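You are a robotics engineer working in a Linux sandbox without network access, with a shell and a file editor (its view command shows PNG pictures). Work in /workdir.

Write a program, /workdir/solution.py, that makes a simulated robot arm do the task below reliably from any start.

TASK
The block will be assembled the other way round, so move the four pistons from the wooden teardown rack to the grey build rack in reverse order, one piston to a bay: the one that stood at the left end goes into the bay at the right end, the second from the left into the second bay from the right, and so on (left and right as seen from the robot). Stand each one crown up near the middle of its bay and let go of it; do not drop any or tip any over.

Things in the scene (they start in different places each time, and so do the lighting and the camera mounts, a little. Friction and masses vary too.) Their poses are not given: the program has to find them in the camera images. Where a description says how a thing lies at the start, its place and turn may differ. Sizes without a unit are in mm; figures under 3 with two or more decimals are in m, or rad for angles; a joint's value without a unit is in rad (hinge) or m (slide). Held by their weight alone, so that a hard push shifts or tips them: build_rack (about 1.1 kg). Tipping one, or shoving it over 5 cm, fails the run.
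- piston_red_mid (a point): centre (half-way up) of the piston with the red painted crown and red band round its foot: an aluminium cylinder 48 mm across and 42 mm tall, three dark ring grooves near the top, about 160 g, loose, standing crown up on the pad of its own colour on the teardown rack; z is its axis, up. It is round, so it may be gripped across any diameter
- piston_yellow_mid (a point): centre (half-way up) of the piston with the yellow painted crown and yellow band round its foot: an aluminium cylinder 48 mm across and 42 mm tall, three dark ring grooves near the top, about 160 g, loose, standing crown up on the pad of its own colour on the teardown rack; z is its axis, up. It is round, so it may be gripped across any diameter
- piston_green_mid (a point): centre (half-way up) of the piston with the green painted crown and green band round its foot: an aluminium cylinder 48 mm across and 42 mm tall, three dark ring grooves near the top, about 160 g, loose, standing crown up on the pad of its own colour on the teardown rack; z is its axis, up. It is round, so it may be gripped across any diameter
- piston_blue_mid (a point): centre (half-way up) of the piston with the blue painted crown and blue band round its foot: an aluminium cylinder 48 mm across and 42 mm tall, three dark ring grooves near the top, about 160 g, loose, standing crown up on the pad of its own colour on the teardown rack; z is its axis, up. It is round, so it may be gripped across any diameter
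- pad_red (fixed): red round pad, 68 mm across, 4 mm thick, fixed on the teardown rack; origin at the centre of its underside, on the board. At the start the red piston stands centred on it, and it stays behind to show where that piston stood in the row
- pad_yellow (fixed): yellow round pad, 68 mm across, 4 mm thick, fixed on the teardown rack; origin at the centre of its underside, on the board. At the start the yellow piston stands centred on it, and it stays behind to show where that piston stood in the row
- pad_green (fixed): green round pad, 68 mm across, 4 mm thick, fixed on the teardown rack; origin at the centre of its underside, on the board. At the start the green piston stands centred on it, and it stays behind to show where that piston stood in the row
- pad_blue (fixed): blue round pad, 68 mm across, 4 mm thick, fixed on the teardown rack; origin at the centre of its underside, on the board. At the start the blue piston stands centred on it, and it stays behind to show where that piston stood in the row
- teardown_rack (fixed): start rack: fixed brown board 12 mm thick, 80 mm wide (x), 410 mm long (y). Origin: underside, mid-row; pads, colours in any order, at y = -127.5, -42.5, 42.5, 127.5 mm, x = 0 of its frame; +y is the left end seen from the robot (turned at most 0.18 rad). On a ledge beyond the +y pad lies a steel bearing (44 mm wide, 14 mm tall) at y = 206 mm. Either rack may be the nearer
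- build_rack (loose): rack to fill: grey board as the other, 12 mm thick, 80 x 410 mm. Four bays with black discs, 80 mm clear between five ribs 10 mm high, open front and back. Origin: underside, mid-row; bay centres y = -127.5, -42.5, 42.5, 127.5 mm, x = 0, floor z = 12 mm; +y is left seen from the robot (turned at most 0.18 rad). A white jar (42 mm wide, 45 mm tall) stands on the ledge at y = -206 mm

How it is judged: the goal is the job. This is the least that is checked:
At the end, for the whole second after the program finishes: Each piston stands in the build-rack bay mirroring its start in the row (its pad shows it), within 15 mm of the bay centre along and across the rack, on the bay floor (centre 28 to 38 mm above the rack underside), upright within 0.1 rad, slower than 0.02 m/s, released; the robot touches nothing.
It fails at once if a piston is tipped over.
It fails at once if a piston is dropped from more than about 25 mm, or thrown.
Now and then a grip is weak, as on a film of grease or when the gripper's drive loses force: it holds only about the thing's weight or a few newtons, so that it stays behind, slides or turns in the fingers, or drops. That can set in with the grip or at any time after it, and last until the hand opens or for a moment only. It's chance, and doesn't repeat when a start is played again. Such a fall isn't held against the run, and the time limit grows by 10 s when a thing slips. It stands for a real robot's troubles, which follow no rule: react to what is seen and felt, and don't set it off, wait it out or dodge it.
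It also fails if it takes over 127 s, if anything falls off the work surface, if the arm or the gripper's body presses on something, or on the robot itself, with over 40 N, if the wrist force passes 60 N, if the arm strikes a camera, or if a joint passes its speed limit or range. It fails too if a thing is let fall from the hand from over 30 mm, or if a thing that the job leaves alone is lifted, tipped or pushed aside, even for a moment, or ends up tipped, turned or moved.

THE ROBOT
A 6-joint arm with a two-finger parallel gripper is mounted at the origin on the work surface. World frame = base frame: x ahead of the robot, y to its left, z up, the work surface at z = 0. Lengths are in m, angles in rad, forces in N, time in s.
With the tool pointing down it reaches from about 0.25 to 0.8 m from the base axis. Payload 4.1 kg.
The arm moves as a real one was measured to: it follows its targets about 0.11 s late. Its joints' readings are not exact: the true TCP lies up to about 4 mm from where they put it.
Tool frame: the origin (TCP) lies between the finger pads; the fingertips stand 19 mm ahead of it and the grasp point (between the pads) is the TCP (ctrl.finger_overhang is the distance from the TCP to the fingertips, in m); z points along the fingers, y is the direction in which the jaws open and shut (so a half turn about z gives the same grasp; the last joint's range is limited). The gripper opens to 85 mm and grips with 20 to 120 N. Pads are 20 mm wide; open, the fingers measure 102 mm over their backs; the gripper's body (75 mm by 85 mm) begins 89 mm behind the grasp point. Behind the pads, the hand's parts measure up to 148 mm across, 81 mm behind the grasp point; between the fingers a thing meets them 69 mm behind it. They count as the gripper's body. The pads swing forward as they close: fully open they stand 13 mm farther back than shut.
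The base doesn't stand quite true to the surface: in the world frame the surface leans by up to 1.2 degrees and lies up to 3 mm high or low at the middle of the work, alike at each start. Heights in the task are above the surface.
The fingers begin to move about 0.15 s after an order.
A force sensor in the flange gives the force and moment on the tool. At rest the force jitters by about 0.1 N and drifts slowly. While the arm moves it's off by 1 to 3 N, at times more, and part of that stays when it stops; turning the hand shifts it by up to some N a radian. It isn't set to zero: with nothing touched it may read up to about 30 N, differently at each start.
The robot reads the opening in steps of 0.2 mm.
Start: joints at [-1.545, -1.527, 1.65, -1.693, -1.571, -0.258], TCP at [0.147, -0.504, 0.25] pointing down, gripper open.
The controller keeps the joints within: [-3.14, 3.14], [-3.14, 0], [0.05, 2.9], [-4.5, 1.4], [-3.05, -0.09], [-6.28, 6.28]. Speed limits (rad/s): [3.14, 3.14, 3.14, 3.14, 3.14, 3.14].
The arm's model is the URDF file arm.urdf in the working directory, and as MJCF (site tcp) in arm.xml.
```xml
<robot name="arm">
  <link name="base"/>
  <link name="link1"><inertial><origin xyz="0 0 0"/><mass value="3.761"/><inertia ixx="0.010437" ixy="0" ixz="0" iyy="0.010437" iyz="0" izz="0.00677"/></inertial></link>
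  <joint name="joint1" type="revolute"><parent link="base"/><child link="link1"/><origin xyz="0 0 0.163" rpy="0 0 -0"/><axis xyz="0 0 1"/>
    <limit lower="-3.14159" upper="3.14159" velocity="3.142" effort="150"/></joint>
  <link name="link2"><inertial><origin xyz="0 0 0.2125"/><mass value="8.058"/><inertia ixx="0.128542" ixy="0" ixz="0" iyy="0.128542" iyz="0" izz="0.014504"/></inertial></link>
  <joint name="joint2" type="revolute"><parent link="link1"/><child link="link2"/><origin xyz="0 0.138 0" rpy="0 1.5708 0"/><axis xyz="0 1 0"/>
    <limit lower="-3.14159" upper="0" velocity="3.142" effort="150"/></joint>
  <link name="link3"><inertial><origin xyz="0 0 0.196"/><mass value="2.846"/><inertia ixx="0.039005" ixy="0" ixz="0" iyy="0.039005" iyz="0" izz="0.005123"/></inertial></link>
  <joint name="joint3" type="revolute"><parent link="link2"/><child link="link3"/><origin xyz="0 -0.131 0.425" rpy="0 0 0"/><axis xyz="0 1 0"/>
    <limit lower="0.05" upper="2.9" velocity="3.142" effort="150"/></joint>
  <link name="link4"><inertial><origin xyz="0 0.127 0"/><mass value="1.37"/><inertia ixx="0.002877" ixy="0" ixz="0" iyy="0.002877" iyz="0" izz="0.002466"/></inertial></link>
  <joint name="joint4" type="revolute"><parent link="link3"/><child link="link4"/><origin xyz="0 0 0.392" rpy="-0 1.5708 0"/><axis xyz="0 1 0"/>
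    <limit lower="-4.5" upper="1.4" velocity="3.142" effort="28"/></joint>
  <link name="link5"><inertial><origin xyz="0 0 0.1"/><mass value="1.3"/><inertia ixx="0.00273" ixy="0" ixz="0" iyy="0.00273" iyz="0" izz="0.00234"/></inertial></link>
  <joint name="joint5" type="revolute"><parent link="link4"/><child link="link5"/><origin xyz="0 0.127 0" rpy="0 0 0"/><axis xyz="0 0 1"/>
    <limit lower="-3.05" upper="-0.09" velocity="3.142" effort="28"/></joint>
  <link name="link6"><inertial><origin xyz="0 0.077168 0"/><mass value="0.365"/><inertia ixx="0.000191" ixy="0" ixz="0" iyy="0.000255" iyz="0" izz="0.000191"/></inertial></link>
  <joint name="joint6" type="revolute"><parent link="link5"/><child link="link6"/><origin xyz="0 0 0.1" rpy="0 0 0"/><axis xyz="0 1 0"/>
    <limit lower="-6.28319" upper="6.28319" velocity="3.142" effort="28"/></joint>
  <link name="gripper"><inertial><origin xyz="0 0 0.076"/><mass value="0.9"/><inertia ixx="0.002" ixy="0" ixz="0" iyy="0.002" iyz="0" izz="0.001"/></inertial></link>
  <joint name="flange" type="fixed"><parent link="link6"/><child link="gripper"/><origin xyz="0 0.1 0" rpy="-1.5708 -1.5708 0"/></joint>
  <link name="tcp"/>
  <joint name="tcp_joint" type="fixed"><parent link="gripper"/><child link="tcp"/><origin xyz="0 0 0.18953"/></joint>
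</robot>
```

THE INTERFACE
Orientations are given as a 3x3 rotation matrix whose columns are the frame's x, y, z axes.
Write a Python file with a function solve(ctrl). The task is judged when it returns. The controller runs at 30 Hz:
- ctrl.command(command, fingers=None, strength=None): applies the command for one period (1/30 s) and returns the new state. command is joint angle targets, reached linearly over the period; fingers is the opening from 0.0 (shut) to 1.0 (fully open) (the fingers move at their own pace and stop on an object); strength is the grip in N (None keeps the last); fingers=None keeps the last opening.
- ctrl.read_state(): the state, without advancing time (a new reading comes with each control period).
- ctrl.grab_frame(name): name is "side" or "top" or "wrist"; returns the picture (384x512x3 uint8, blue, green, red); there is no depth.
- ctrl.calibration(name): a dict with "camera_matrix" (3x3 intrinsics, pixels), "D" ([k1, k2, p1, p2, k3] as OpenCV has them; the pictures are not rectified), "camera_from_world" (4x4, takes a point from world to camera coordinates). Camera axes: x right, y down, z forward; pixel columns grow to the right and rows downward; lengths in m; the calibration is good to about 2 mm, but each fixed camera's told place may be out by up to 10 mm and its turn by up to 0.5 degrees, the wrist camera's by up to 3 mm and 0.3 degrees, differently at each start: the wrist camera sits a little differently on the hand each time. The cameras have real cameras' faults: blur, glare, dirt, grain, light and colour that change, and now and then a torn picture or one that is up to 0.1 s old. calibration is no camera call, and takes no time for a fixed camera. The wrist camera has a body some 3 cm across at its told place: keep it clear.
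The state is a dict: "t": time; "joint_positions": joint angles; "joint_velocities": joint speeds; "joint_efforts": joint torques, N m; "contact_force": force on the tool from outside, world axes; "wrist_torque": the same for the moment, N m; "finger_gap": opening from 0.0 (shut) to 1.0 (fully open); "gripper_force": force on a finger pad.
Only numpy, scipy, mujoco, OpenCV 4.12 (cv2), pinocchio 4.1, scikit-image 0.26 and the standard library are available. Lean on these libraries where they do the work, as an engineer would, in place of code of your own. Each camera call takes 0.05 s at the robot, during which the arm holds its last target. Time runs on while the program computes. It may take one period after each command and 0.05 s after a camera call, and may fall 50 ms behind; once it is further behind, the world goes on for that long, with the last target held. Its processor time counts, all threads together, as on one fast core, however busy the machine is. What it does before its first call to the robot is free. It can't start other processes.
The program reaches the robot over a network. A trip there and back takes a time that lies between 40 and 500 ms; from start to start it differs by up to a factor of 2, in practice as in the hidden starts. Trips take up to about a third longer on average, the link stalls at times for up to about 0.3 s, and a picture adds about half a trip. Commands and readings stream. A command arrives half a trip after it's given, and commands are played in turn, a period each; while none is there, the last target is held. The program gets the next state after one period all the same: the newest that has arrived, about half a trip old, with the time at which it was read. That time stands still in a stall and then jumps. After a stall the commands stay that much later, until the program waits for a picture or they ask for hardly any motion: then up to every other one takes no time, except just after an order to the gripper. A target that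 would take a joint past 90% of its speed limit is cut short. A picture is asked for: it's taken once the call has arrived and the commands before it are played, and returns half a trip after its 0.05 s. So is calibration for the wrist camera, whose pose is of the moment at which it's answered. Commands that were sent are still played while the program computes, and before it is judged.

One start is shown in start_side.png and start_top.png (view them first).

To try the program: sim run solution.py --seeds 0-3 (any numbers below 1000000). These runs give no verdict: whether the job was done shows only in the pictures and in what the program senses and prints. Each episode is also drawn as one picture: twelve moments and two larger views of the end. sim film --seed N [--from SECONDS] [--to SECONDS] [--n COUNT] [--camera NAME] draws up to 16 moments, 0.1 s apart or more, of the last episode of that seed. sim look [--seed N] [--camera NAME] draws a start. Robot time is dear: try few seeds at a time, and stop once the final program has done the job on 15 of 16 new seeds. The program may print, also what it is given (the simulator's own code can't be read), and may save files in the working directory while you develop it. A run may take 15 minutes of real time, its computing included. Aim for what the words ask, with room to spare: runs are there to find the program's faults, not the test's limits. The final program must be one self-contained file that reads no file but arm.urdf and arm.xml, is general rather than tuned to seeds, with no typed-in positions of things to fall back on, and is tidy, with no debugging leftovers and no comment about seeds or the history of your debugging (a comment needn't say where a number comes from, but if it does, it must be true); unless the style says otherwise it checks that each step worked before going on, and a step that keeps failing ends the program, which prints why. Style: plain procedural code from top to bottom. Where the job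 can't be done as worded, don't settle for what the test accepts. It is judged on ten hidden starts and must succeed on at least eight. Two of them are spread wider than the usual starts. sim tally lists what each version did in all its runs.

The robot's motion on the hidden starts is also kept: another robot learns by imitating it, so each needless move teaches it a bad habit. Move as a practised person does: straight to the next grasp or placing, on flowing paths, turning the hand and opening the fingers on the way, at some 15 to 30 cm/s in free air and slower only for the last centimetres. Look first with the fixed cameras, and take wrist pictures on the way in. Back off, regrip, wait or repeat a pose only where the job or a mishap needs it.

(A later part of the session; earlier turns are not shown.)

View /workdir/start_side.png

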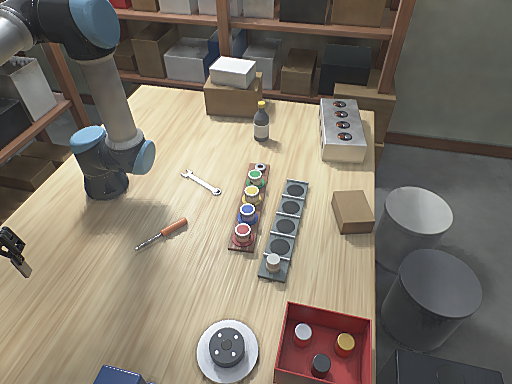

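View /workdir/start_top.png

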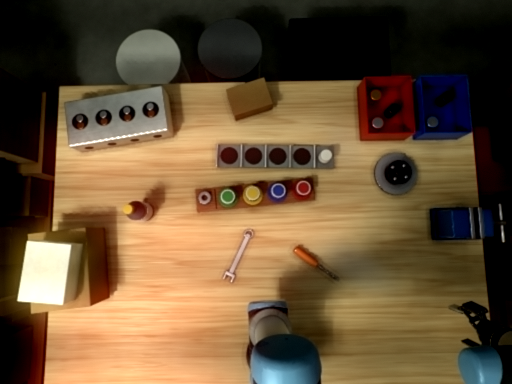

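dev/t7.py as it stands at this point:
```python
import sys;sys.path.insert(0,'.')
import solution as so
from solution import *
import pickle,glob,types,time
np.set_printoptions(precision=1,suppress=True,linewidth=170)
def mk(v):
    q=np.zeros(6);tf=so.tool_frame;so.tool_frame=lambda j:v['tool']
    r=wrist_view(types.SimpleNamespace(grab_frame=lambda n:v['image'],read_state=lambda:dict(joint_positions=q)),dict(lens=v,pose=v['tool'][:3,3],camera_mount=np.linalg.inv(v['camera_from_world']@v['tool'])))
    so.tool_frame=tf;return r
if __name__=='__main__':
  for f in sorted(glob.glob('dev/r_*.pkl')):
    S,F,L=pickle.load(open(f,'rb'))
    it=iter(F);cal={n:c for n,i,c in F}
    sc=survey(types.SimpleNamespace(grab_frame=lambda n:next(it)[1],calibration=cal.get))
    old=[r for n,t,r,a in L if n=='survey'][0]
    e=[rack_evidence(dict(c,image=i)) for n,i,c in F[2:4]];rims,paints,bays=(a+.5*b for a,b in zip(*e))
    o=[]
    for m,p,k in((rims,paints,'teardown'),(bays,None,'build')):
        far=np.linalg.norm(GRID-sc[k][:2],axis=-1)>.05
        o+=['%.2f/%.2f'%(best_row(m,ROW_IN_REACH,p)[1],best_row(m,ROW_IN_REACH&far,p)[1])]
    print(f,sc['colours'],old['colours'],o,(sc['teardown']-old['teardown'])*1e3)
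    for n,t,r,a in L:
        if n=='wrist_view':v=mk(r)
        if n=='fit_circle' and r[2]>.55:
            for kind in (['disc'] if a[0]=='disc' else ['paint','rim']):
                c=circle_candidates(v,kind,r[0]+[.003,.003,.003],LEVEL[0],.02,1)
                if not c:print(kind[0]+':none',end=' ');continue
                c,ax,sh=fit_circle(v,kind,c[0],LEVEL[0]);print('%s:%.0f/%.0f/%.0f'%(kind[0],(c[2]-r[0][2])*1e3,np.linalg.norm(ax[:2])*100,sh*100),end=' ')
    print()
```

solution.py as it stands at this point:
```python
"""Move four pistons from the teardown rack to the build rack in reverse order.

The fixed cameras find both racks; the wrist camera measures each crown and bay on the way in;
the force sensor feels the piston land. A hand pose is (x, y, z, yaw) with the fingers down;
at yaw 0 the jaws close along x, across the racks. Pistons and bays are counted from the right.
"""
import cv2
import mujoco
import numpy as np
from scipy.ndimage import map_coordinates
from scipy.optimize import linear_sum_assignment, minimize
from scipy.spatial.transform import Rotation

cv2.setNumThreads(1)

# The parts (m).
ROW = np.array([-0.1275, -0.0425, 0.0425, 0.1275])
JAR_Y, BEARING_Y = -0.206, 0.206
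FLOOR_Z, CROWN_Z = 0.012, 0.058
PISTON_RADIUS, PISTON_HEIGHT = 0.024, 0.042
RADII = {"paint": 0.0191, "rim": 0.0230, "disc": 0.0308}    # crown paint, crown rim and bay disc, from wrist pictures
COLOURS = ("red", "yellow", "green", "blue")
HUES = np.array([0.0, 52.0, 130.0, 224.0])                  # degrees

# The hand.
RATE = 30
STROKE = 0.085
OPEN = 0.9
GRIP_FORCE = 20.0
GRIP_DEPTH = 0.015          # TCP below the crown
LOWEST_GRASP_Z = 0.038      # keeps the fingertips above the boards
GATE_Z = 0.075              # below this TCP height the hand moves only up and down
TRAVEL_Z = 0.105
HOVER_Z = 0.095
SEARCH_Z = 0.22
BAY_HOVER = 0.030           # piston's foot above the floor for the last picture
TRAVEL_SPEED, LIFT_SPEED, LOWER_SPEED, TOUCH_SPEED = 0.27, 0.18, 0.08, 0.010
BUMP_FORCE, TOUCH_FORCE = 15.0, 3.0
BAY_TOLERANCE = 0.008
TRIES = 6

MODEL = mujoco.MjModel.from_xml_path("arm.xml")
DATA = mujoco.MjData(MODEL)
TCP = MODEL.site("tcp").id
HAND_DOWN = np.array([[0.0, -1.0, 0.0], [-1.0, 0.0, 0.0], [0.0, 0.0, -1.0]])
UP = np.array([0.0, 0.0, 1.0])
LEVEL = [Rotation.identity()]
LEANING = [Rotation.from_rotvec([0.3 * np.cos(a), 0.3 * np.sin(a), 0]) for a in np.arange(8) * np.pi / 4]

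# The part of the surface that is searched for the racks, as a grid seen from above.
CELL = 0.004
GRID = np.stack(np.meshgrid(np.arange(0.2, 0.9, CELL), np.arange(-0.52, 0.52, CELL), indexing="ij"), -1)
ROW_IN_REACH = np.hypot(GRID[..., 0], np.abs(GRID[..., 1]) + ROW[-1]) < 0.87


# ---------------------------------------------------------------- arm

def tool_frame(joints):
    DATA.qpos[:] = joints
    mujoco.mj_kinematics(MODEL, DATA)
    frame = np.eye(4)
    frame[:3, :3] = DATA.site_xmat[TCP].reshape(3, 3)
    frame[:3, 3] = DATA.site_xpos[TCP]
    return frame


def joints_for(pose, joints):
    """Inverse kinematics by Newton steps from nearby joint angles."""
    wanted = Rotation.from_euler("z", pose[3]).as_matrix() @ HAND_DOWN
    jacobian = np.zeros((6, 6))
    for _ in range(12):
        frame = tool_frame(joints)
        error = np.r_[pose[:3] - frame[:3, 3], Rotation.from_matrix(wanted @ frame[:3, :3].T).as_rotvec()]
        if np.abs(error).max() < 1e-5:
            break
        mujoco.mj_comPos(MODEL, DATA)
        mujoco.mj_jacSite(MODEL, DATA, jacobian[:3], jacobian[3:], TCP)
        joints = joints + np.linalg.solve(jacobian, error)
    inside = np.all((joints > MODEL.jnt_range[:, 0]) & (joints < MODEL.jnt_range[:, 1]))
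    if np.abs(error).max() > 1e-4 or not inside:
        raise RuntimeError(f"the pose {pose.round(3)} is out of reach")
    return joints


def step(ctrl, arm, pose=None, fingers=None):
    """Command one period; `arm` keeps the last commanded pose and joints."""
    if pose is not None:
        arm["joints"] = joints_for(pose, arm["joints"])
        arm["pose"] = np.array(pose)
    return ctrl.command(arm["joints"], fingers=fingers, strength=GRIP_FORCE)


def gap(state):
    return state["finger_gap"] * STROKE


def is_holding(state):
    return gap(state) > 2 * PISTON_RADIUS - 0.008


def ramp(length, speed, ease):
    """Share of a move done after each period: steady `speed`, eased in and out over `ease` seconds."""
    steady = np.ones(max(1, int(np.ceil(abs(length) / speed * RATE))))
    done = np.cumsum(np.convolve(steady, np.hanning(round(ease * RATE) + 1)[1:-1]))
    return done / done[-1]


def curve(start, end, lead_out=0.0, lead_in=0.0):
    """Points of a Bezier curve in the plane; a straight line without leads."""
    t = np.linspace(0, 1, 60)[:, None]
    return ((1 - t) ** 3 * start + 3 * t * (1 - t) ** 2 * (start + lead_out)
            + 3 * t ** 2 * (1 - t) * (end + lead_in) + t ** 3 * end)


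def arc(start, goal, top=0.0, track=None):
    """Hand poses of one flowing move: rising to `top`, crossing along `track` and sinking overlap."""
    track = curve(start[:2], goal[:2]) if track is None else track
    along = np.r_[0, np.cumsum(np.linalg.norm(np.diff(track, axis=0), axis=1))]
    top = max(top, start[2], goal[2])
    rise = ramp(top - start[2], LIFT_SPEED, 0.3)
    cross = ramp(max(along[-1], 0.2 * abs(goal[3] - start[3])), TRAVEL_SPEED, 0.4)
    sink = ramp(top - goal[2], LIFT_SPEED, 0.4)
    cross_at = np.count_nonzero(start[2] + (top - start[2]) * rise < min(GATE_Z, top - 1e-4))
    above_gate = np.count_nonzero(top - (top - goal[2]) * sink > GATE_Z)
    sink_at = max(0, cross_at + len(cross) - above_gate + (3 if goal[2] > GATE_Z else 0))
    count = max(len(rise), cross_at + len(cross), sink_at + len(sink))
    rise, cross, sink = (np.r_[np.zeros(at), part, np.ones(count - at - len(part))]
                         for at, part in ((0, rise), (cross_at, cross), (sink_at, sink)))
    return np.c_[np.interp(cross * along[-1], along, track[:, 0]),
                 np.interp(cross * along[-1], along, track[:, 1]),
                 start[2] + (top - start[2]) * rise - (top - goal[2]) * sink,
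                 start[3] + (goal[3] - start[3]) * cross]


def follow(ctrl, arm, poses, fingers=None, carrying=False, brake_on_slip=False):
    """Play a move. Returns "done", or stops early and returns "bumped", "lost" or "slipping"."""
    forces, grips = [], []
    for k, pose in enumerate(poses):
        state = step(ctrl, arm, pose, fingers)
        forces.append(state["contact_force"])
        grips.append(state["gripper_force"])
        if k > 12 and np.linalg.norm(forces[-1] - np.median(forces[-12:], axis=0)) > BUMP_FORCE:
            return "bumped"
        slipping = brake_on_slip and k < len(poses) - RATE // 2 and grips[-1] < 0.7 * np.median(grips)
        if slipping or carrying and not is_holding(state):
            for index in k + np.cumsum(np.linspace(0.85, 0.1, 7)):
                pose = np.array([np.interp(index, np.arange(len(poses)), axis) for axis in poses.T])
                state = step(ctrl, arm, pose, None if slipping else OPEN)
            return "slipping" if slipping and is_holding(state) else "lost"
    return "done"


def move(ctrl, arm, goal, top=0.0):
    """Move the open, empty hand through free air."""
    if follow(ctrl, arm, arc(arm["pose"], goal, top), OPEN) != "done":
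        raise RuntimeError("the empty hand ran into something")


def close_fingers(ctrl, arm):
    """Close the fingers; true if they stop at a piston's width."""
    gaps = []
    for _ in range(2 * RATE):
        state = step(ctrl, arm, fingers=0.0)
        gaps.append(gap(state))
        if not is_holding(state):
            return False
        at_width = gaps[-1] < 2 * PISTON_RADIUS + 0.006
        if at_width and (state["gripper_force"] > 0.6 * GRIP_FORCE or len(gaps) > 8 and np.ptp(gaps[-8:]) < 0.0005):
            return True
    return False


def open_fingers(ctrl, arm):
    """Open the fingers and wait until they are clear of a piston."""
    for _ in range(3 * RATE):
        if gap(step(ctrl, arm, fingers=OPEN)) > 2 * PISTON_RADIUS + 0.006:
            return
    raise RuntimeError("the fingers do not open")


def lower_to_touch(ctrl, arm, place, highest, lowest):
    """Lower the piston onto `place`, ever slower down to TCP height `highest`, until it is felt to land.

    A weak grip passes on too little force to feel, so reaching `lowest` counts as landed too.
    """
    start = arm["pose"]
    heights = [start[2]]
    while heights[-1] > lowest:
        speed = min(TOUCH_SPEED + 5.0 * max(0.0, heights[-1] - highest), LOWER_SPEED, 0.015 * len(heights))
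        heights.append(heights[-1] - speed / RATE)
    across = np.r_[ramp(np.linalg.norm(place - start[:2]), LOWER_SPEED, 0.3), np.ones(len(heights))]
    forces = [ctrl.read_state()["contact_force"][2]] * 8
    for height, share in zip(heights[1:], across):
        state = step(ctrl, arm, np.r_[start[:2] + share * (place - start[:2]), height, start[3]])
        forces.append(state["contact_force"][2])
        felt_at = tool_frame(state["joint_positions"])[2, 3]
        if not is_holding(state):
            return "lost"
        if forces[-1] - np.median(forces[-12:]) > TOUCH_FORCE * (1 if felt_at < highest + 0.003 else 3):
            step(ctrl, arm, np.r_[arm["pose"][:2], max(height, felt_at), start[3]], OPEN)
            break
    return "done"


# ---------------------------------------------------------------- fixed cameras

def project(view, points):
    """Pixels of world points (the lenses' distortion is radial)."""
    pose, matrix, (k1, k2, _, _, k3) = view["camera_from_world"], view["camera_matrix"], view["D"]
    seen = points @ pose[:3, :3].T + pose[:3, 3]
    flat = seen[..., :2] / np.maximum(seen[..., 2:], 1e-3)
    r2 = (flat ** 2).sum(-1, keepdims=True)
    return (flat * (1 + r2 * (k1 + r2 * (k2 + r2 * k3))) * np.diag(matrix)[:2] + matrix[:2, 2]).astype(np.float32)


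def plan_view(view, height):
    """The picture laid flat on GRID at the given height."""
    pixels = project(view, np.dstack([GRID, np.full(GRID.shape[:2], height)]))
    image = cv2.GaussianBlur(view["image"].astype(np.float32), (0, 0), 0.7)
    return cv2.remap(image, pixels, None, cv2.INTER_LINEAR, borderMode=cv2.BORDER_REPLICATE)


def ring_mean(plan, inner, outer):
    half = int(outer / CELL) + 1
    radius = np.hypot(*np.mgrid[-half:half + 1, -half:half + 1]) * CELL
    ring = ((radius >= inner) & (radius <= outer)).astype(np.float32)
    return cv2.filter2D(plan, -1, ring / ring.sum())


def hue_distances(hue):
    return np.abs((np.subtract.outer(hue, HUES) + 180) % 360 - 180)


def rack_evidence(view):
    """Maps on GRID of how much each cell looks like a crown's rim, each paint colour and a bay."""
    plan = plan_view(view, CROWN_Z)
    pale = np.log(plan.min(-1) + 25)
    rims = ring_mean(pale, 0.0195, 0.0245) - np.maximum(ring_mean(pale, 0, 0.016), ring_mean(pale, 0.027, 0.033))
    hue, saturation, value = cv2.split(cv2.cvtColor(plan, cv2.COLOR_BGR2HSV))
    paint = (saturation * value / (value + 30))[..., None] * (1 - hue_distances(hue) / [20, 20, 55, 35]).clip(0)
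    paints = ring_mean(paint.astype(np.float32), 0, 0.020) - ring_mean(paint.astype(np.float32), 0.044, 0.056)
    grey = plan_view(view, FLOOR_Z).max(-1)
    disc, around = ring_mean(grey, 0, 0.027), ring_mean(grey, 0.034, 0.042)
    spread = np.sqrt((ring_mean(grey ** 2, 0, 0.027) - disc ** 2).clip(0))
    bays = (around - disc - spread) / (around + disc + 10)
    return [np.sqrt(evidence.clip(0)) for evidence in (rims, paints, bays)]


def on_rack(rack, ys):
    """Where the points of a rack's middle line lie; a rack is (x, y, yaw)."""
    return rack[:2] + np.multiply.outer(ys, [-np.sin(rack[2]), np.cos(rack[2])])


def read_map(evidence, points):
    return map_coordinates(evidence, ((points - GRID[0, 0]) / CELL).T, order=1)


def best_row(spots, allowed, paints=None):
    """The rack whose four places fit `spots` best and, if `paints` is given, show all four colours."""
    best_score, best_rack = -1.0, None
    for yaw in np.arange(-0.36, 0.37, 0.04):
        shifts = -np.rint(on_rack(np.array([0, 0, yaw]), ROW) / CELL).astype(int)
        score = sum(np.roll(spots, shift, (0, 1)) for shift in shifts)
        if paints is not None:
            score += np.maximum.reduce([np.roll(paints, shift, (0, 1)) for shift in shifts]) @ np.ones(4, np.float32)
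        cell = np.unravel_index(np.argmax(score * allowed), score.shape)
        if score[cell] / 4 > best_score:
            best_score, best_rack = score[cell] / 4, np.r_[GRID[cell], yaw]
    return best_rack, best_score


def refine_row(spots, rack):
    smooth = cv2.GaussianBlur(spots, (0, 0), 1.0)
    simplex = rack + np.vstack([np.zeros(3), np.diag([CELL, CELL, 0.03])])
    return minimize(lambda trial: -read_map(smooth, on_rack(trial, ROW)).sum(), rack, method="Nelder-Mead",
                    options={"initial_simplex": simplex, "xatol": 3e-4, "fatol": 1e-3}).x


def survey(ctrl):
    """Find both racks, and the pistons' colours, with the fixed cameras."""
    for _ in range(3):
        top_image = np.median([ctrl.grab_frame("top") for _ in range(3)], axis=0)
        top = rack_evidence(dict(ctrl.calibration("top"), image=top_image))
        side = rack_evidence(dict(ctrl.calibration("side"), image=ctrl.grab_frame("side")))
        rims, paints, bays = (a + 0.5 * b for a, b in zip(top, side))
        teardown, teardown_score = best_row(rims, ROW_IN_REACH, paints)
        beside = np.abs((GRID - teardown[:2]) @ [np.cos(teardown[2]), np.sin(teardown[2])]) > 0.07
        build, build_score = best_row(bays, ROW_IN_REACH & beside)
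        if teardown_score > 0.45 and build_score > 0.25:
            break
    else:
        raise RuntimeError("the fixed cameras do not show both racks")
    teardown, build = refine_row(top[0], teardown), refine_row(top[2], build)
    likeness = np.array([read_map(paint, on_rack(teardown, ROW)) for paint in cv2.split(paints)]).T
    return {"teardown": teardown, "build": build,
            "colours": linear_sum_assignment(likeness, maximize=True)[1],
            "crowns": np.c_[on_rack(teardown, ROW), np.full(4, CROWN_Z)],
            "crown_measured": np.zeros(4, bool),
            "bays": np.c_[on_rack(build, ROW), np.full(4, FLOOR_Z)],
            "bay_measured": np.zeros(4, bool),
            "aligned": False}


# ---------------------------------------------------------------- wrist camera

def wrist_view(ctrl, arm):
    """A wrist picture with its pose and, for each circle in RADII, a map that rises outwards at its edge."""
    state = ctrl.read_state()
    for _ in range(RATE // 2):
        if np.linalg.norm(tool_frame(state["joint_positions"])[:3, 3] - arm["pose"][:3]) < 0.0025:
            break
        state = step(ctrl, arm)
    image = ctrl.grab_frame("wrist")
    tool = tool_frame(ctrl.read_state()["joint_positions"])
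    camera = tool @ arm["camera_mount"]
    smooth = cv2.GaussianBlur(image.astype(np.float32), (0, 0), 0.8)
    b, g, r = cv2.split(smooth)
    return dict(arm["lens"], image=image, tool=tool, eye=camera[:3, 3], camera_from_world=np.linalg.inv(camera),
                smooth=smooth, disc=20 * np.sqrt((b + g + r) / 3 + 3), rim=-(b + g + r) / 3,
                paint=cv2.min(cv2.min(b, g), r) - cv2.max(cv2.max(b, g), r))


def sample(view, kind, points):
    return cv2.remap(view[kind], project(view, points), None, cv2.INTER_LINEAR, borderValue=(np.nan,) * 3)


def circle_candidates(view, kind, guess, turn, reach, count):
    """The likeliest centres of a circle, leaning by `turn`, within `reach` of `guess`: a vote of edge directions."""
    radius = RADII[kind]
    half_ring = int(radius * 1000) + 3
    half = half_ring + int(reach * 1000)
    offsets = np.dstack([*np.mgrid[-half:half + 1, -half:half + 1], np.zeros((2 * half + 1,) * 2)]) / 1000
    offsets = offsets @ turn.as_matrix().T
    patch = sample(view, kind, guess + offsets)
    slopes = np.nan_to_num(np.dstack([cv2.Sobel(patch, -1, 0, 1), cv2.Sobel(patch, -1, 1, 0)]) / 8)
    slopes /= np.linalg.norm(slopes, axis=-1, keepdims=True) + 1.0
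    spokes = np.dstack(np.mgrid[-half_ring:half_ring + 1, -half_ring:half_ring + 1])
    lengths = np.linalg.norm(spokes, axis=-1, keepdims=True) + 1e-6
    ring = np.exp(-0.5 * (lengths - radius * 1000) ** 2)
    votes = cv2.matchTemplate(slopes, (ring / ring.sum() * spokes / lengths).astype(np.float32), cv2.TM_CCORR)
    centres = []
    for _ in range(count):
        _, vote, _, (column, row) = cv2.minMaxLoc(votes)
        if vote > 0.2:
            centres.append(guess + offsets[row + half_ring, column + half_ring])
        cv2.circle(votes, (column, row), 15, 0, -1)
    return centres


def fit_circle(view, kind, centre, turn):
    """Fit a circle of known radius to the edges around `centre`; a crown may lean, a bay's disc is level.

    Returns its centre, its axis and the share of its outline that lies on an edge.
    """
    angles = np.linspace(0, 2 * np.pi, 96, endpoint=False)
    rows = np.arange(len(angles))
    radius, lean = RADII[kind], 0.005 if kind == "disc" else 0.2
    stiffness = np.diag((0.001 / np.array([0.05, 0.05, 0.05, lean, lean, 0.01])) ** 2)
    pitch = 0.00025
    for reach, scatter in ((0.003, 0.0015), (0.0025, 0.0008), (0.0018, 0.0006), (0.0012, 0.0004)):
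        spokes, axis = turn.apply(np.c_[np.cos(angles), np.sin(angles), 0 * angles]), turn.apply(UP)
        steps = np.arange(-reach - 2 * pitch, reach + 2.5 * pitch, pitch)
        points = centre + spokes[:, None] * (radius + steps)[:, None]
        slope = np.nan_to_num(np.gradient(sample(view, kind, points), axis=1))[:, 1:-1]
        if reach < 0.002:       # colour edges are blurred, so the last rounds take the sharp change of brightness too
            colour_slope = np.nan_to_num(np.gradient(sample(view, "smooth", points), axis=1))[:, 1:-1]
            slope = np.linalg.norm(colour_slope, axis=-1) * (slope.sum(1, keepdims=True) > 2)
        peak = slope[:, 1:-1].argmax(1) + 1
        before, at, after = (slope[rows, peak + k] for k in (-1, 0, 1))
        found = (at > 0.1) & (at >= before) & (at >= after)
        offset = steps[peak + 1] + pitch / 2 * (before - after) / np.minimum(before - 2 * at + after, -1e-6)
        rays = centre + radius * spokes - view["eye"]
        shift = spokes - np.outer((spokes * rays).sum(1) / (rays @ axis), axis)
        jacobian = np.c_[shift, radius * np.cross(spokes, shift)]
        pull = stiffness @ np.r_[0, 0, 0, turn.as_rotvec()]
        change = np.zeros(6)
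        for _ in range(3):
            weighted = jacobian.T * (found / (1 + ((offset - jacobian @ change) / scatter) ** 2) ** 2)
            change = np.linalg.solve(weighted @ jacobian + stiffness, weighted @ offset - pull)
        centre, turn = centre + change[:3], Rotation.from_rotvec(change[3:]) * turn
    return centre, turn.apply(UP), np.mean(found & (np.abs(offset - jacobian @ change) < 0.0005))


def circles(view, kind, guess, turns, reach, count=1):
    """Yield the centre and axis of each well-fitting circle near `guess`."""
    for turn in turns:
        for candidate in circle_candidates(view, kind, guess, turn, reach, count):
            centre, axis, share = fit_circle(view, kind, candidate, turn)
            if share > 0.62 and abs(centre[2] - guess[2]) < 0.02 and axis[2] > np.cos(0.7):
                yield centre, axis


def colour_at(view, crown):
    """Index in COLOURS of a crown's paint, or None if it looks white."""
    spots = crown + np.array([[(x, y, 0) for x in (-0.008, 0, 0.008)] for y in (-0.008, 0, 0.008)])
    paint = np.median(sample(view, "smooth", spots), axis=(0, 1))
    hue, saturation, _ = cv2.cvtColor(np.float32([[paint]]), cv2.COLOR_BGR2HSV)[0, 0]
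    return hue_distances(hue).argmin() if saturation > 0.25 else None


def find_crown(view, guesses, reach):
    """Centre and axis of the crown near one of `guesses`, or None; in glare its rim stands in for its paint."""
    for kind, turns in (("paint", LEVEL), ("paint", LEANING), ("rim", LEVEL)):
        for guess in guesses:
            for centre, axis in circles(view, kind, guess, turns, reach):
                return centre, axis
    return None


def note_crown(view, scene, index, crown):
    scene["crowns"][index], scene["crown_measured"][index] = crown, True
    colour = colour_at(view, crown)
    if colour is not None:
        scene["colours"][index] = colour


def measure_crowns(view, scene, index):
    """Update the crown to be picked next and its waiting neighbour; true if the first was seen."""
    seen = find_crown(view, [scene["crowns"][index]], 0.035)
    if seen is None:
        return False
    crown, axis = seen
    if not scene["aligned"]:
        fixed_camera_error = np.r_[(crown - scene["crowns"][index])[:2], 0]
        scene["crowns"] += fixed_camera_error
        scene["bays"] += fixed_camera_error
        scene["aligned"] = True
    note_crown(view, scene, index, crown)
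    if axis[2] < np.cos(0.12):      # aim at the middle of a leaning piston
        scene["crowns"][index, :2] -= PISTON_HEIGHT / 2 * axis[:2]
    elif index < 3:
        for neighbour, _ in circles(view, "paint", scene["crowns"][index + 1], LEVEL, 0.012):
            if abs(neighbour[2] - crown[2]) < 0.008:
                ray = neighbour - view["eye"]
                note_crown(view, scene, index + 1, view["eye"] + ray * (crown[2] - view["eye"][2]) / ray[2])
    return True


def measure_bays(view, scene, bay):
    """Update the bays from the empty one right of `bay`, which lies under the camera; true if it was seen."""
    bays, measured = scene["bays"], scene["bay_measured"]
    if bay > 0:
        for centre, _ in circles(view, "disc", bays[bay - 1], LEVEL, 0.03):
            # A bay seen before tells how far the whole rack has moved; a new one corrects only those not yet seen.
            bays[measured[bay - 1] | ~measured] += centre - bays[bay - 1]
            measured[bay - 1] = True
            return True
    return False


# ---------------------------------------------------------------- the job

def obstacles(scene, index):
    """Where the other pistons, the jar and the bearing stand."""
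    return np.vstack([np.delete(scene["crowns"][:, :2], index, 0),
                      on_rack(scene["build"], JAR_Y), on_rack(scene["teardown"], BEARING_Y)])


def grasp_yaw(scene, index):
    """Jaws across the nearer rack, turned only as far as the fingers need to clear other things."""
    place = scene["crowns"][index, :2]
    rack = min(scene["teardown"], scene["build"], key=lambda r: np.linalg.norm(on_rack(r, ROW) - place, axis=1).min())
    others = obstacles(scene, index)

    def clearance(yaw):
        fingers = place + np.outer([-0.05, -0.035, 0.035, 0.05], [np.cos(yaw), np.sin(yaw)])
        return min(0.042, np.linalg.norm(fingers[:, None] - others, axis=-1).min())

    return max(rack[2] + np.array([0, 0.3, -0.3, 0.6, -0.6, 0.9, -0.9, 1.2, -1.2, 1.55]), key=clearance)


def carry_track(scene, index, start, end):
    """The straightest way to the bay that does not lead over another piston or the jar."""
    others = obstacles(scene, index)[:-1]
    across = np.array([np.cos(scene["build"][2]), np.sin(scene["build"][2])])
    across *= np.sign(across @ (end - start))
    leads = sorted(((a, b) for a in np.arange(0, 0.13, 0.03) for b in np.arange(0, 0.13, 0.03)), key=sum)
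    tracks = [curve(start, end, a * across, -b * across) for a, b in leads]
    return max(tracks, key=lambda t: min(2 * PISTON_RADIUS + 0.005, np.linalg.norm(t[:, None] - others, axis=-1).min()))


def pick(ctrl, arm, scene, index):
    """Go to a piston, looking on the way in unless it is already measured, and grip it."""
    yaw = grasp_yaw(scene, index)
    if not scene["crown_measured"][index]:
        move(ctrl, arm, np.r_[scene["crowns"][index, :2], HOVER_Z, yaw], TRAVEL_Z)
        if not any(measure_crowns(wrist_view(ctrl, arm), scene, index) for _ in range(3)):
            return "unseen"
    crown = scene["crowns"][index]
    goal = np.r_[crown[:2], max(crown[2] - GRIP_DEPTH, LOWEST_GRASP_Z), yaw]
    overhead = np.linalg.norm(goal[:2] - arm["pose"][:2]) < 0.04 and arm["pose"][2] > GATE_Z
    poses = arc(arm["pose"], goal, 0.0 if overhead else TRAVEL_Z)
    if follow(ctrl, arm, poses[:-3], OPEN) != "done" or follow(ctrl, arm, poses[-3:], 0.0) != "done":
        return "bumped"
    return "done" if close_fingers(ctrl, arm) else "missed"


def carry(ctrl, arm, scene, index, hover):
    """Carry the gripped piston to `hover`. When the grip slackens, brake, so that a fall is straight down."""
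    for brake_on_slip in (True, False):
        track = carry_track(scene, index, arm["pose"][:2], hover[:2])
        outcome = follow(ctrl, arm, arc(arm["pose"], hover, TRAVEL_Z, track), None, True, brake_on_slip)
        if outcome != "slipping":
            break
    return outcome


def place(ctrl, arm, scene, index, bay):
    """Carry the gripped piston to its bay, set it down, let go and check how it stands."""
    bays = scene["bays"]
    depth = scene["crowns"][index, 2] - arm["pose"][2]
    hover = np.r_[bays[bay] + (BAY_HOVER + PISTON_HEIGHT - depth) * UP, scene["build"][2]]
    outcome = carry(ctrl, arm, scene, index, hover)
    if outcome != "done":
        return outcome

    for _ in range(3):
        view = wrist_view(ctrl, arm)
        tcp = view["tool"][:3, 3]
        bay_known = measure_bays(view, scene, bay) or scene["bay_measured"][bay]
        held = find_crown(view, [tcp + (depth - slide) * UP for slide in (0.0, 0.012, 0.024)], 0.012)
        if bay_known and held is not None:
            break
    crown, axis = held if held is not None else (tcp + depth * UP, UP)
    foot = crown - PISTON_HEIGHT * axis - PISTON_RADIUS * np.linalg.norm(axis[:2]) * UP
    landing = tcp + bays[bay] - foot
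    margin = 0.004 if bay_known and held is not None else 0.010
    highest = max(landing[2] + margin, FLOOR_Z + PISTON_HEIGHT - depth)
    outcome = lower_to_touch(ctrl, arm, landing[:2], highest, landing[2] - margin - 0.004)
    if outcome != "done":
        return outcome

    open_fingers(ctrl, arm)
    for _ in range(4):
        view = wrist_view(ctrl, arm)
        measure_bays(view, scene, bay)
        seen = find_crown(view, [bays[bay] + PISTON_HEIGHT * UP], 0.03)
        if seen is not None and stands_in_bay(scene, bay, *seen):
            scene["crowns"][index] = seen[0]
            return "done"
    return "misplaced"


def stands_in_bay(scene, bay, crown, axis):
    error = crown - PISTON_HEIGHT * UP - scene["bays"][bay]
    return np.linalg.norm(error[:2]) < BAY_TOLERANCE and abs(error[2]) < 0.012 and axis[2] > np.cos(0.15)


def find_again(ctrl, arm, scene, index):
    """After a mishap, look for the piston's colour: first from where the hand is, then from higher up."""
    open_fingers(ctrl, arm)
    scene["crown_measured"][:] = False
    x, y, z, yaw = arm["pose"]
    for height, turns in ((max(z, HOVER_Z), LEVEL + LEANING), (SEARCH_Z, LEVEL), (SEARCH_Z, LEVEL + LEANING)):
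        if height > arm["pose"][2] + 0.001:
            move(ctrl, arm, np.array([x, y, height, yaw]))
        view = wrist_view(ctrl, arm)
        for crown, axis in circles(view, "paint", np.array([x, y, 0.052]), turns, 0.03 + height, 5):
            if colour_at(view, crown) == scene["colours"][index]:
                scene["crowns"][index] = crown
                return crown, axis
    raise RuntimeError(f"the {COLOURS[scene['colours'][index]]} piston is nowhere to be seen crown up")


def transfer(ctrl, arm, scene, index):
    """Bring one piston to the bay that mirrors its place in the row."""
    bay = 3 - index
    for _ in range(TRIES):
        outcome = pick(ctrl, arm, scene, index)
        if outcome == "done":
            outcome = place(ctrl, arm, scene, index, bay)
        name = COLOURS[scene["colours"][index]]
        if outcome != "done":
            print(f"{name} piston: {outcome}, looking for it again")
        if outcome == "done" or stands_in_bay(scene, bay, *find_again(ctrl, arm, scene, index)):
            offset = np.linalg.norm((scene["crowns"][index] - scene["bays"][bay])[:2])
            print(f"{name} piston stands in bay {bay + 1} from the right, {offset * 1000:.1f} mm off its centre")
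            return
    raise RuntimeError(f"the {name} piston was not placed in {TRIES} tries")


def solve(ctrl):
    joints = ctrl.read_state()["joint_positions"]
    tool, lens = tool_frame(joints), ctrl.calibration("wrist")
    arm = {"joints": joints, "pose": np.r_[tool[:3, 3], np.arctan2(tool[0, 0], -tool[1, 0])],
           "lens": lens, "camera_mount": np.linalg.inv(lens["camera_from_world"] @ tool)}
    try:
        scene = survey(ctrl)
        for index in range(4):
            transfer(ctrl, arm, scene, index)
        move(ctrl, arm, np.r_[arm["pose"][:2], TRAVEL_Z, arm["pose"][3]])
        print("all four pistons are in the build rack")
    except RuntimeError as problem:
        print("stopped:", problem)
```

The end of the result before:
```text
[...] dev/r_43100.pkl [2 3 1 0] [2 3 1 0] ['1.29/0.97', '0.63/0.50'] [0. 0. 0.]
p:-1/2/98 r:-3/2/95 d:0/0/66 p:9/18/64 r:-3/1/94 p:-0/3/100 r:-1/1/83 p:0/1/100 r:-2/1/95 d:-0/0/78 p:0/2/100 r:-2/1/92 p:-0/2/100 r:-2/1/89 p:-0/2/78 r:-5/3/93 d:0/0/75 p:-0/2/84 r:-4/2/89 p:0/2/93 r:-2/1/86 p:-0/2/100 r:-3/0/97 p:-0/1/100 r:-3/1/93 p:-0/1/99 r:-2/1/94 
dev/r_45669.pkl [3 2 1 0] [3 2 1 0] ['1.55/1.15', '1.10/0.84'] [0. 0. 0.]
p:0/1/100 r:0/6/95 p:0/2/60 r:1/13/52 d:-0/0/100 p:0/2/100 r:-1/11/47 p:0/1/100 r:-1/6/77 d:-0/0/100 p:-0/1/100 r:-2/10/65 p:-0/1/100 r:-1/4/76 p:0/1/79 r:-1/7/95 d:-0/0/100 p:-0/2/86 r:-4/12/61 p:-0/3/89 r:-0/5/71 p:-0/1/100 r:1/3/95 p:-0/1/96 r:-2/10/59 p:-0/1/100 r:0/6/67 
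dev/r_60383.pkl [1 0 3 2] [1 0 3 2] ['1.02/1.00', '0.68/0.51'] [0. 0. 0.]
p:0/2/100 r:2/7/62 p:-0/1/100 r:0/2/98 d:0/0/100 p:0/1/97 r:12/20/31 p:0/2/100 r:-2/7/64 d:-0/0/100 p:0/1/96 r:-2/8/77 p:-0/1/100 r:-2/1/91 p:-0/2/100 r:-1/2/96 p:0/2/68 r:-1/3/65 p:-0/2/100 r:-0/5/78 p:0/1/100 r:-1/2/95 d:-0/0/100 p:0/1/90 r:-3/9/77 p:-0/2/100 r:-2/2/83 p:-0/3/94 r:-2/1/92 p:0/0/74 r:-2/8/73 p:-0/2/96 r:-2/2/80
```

```bash
cd /workdir; cat > dev/ed.py <<'E'
import re
s=open('solution.py').read()
def sub(a,b):
    global s
    assert s.count(a)==1,(s.count(a),a); s=s.replace(a,b)
def func(name,new):
    global s
    m=re.search(r'^def %s\(.*?(?=\n\n\n)'%name,s,re.S|re.M); s=s[:m.start()]+new.strip('\n')+s[m.end():]
def save(): open('solution.py','w').write(s)
E
python3 - <<'E'
import sys;sys.path.insert(0,'dev')
from ed import *
func('rack_evidence','''
def rack_evidence(view):
    """Maps on GRID of how much each cell looks like each of the things on the racks."""
    plan = plan_view(view, CROWN_Z)
    pale = np.log(plan.min(-1) + 25)
    hue, saturation, value = cv2.split(cv2.cvtColor(plan, cv2.COLOR_BGR2HSV))
    paint = (saturation * value / (value + 30))[..., None] * (1 - hue_distances(hue) / [20, 20, 55, 35]).clip(0)
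    steel = np.log(plan_view(view, BEARING_Z).min(-1) + 25)
    grey = plan_view(view, FLOOR_Z).max(-1)
    disc, around = ring_mean(grey, 0, 0.027), ring_mean(grey, 0.034, 0.042)
    spread = np.sqrt((ring_mean(grey ** 2, 0, 0.027) - disc ** 2).clip(0))
    contrasts = {
        "rims": ring_mean(pale, 0.0195, 0.0245) - np.maximum(ring_mean(pale, 0, 0.016), ring_mean(pale, 0.027, 0.033)),
        "paints": ring_mean(paint, 0, 0.020) - ring_mean(paint, 0.044, 0.056),
        "bearing": ring_mean(steel, 0.012, 0.021) - np.maximum(ring_mean(steel, 0, 0.007), ring_mean(steel, 0.026, 0.034)),
        "bays": (around - disc - spread) / (around + disc + 10),
        "jar": (ring_mean(pale, 0, 0.018) - ring_mean(pale, 0.026, 0.036)) / 2}
    return {name: np.sqrt(contrast.clip(0)).astype(np.float32) for name, contrast in contrasts.items()}
''')
sub("FLOOR_Z, CROWN_Z = 0.012, 0.058","FLOOR_Z, BEARING_Z, CROWN_Z = 0.012, 0.026, 0.058")
func('best_row','''
def best_row(spots, marker, marker_y, allowed, paints=None):
    """The rack that best fits `spots` at its four places, `marker` on its ledge and, if given, four `paints`."""
    best_score, best_rack = -1.0, None
    marker = cv2.dilate(marker, np.ones((3, 3)))
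    for yaw in np.arange(-0.36, 0.37, 0.04):
        *shifts, marker_shift = -np.rint(on_rack(np.array([0, 0, yaw]), np.r_[ROW, marker_y]) / CELL).astype(int)
        score = sum(np.roll(spots, shift, (0, 1)) for shift in shifts) + np.roll(marker, marker_shift, (0, 1))
        if paints is not None:
            score += np.maximum.reduce([np.roll(paints, shift, (0, 1)) for shift in shifts]) @ np.ones(4, np.float32)
        cell = np.unravel_index(np.argmax(score * allowed), score.shape)
        if score[cell] > best_score:
            best_score, best_rack = score[cell], np.r_[GRID[cell], yaw]
    return best_rack, best_score
''')
sub('''        rims, paints, bays = (a + 0.5 * b for a, b in zip(top, side))
        teardown, teardown_score = best_row(rims, ROW_IN_REACH, paints)
''','''        both = {name: top[name] + 0.5 * side[name] for name in top}
        teardown, teardown_score = best_row(both["rims"], both["bearing"], BEARING_Y, ROW_IN_REACH, both["paints"])
''')
sub('''best_row(bays, ROW_IN_REACH & beside)
        if teardown_score > 0.45 and build_score > 0.25:''','''best_row(both["bays"], both["jar"], JAR_Y, ROW_IN_REACH & beside)
        if teardown_score > 2.5 and build_score > 1.5:''')
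sub('refine_row(top[0], teardown), refine_row(top[2], build)','refine_row(top["rims"], teardown), refine_row(top["bays"], build)')
sub('cv2.split(paints)','cv2.split(both["paints"])')
sub('''a crown may lean, a bay's disc is level.''','''only a leaning one is free to turn.''')
sub('''0.005 if kind == "disc" else 0.2''','''0.2 if turn.magnitude() > 0 else 0.005''')
sub('''    """Yield the centre and axis of each well-fitting circle near `guess`."""''','''    """Yield the centre, axis and outline share of each well-fitting circle near `guess`."""''')
sub("yield centre, axis\n","yield centre, axis, share\n")
func('find_crown','''
def find_crown(view, guesses, reach):
    """Centre and axis of the crown near one of `guesses`, or None; in glare its rim stands in for its paint."""
    best, best_score = None, 0.0
    for kind, turns, handicap in (("paint", LEVEL, 0.0), ("rim", LEVEL, 0.15), ("paint", LEANING, 0.1)):
        for guess in guesses:
            for centre, axis, share in circles(view, kind, guess, turns, reach):
                if share - handicap > best_score:
                    best, best_score = (centre, axis), share - handicap
            if best_score > 0.75:
                return best
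    return best
''')
sub("for neighbour, _ in","for neighbour, *_ in")
sub("for centre, _ in","for centre, *_ in")
sub("for crown, axis in circles","for crown, axis, _ in circles")
save()
t=open('dev/t7.py').read()
a=t.index("    e=[rack_ev");b=t.index("    print(f,sc")
t=t[:a]+'''    e=[rack_evidence(dict(c,image=i)) for n,i,c in F[2:4]];B={k:e[0][k]+.5*e[1][k] for k in e[0]}
    o=[]
    for m,mk_,y,p,k in((B['rims'],B['bearing'],BEARING_Y,B['paints'],'teardown'),(B['bays'],B['jar'],JAR_Y,None,'build')):
        far=np.linalg.norm(GRID-sc[k][:2],axis=-1)>.05
        r2,s2=best_row(m,mk_,y,ROW_IN_REACH&far,p)
        o+=['%.2f/%.2f %s'%(best_row(m,mk_,y,ROW_IN_REACH,p)[1],s2,(r2-sc[k])*1e3)]
'''+t[b:].replace("['paint','rim']","['paint']")
open('dev/t7.py','w').write(t)
E
python3 dev/t7.py
```

```text
dev/r_18671.pkl [0 1 3 2] [0 1 3 2] ['6.35/4.96 [ -6.  -81.5 -33.1]', '4.66/3.09 [ 6.  87.4  7. ]'] [-0.  -0.   0.3]
p:0/0/100 d:0/0/100 p:0/0/100 p:0/0/100 p:0/0/86 p:-0/0/79 p:1/0/84 p:0/0/91 p:0/0/69 d:0/0/99 p:1/0/78 p:-0/0/83 p:0/0/100 p:1/0/100 p:1/0/72 d:0/0/100 p:0/0/100 p:0/0/100 p:0/0/100 p:0/0/100 
dev/r_23545.pkl [2 0 3 1] [2 0 3 1] ['8.26/6.24 [-14.  -81.7 -18.2]', '5.09/3.32 [-17.7 -82.1 -50.1]'] [0. 0. 0.]
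p:0/0/100 p:0/0/81 d:0/0/100 p:-1/0/100 p:0/0/100 d:0/0/100 p:-1/0/100 p:0/0/100 p:-0/0/100 p:-0/0/67 d:-0/0/100 p:-0/0/100 p:0/0/100 p:0/0/93 p:-0/0/93 p:0/0/92 
dev/r_35471.pkl [0 2 1 3] [0 2 1 3] ['6.42/4.50 [-16.  -85.2 -10.8]', '4.19/3.09 [  4.  -86.3 -14. ]'] [0. 0. 0.]
p:0/0/100 p:-1/0/88 d:0/0/100 p:-1/0/100 p:1/0/100 d:0/0/99 p:-1/0/100 p:1/0/100 p:0/0/100 p:0/0/85 d:0/0/100 p:-1/0/99 p:1/0/100 p:-0/0/100 p:-0/0/100 
dev/r_36549.pkl [1 3 0 2] [2 3 0 1] ['7.41/5.35 [ 4.  86.3 14.2]', '5.09/3.38 [  7.  -82.5 -38.1]'] [-0.   0.1 -0.1]
p:0/0/90 p:0/0/98 p:-0/0/98 p:1/0/73 p:0/0/100 p:2/0/97 p:-1/0/89 p:1/0/94 p:1/0/97 p:2/0/96 p:-0/0/90 p:1/0/97 p:5/0/52 
dev/r_40650.pkl [0 3 1 2] [0 3 1 2] ['7.15/5.04 [  2.  -84.6 -47.1]', '4.81/3.15 [-11.  -85.4  -2. ]'] [0. 0. 0.]
p:-0/0/100 p:0/0/64 d:-0/0/100 p:0/0/92 p:1/0/100 d:-0/0/98 p:0/0/93 p:1/0/100 p:0/0/97 p:1/0/62 d:-0/0/100 p:-0/0/76 p:0/0/98 p:0/0/92 p:0/0/100 
dev/r_43100.pkl [2 3 1 0] [2 3 1 0] ['5.90/4.15 [-10.  -83.  -41.6]', '3.32/2.17 [-15.  -82.1   5.8]'] [0. 0. 0.]
p:17/0/58 d:0/0/66 p:11/0/42 p:1/0/99 p:0/0/100 d:-0/0/78 p:0/0/100 p:0/0/100 p:0/0/77 d:0/0/75 p:0/0/83 p:1/0/93 p:0/0/100 p:0/0/100 p:0/0/99 
dev/r_45669.pkl [3 2 1 0] [3 2 1 0] ['6.96/5.12 [-12.1 -82.   -2.7]', '5.22/3.51 [ 9.1 82.7 -2.4]'] [0. 0. 0.]
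p:0/0/100 p:1/0/62 d:-0/0/100 p:-0/0/100 p:0/0/100 d:-0/0/100 p:0/0/100 p:0/0/100 p:0/0/79 d:-0/0/100 p:1/0/88 p:1/0/93 p:0/0/100 p:0/0/96 p:0/0/100 
dev/r_60383.pkl [1 0 3 2] [1 0 3 2] ['4.86/4.13 [-13.   82.1 -45.4]', '3.35/2.15 [ 3.9 81.5 -7.8]'] [0. 0. 0.]
p:-0/0/100 p:0/0/100 d:0/0/100 p:-0/0/97 p:-0/0/99 d:-0/0/100 p:-0/0/95 p:0/0/100 p:0/0/100 p:0/0/68 p:1/0/100 p:0/0/100 d:-0/0/100 p:0/0/90 p:0/0/100 p:1/0/91 p:0/0/74 p:0/0/98
```

```bash
cd /workdir; cat > dev/t8.py <<'E'
import sys;sys.path.insert(0,'dev')
from t7 import *
np.set_printoptions(precision=0,suppress=True,linewidth=200)
S,F,L=pickle.load(open('dev/r_43100.pkl','rb'))
V=[mk(r) for n,t,r,a in L if n=='wrist_view']
for v,c in((V[0],[.6395,-.1281,.060]),(V[1],[.4544,.1879,.0821])):
    a=np.linspace(0,6.28,90);u=np.c_[np.cos(a),np.sin(a),0*a];r=np.arange(.015,.0261,.0005)
    for k in('smooth','paint'):print(sample(v,k,np.array(c)+u[:,None]*r[:,None]).mean(0).T)
    print([(x-c)*1e3 for x in circle_candidates(v,'paint',np.array(c)+.003,LEVEL[0],.02,3)])
E
python3 dev/t8.py
```

```text
[[  4.   4.   5.   5.   6.   6.   8.  21.  50.  85. 105. 109. 110. 108.  97.  71.  38.  14.   4.   1.   1.   1.   0.]
 [ 56.  55.  55.  54.  51.  48.  44.  51.  75. 104. 119. 120. 119. 117. 106.  79.  46.  21.  11.   9.  10.  11.  12.]
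 [  5.   5.   6.   7.   8.   9.  13.  27.  59.  96. 118. 125. 128. 127. 117.  90.  54.  27.  16.  14.  15.  16.  17.]]
[-52. -51. -50. -48. -46. -42. -36. -30. -24. -19. -15. -16. -18. -19. -20. -19. -17. -15. -15. -17. -19. -21. -23.]
[array([-1., -4.,  3.])]
[[ 33.  32.  31.  31.  31.  30.  28.  38.  83. 143. 167. 167. 165. 162. 144. 102.  58.  40.  37.  37.  37.  36.  35.]
 [ 86.  85.  83.  81.  78.  73.  65.  67. 104. 156. 175. 173. 169. 166. 149. 108.  66.  49.  48.  49.  50.  50.  49.]
 [ 37.  36.  35.  35.  35.  35.  34.  45.  92. 153. 178. 180. 179. 177. 162. 124.  84.  69.  68.  69.  70.  70.  70.]]
[-53. -53. -52. -50. -48. -43. -37. -29. -21. -14. -12. -13. -14. -15. -18. -22. -26. -30. -31. -32. -33. -34. -35.]
[array([-2., -5.,  3.]), array([14., 23.,  3.]), array([-4., 23.,  3.])]
```

```bash
cd /workdir; cat > dev/t9.py <<'E'
import sys;sys.path.insert(0,'dev')
from t7 import *
res={}
rng=np.random.default_rng(0)
for f in sorted(glob.glob('dev/r_*.pkl')):
    S,F,L=pickle.load(open(f,'rb'))
    for n,t,r,a in L:
        if n=='wrist_view':v=mk(r)
        if n=='fit_circle' and r[2]>.7 and a[0]!='disc' and colour_at(v,r[0]) is not None:
            b,g,rr=cv2.split(v['smooth']);mn=cv2.min(cv2.min(b,g),rr);mx=cv2.max(cv2.max(b,g),rr)
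            for nm,m in(('min',mn),('chroma',mn-mx),('mix.3',mn-.3*mx),('mix.5',mn-.5*mx),('mix.7',mn-.7*mx)):
                v['paint']=m
                for dz in(-.006,0,.006):
                    c=circle_candidates(v,'paint',r[0]+[.003,.003,dz],LEVEL[0],.03,1)
                    if c:c,ax,sh=fit_circle(v,'paint',c[0],LEVEL[0]);e=np.linalg.norm(c-r[0])*1e3
                    else:e,sh=99,0
                    res.setdefault(nm,[]).append((e,sh))
for k,x in res.items():
    x=np.array(x);print(k,len(x),'missed',(x[:,1]<=.62).sum(),'wrong',x[(x[:,1]>.62)&(x[:,0]>3)].tolist(),'mean share %.3f'%x[:,1].mean())
E
python3 dev/t9.py
```

```text
min 294 missed 3 wrong [] mean share 0.946
chroma 294 missed 2 wrong [] mean share 0.945
mix.3 294 missed 0 wrong [] mean share 0.950
mix.5 294 missed 0 wrong [] mean share 0.950
mix.7 294 missed 0 wrong [] mean share 0.951
```

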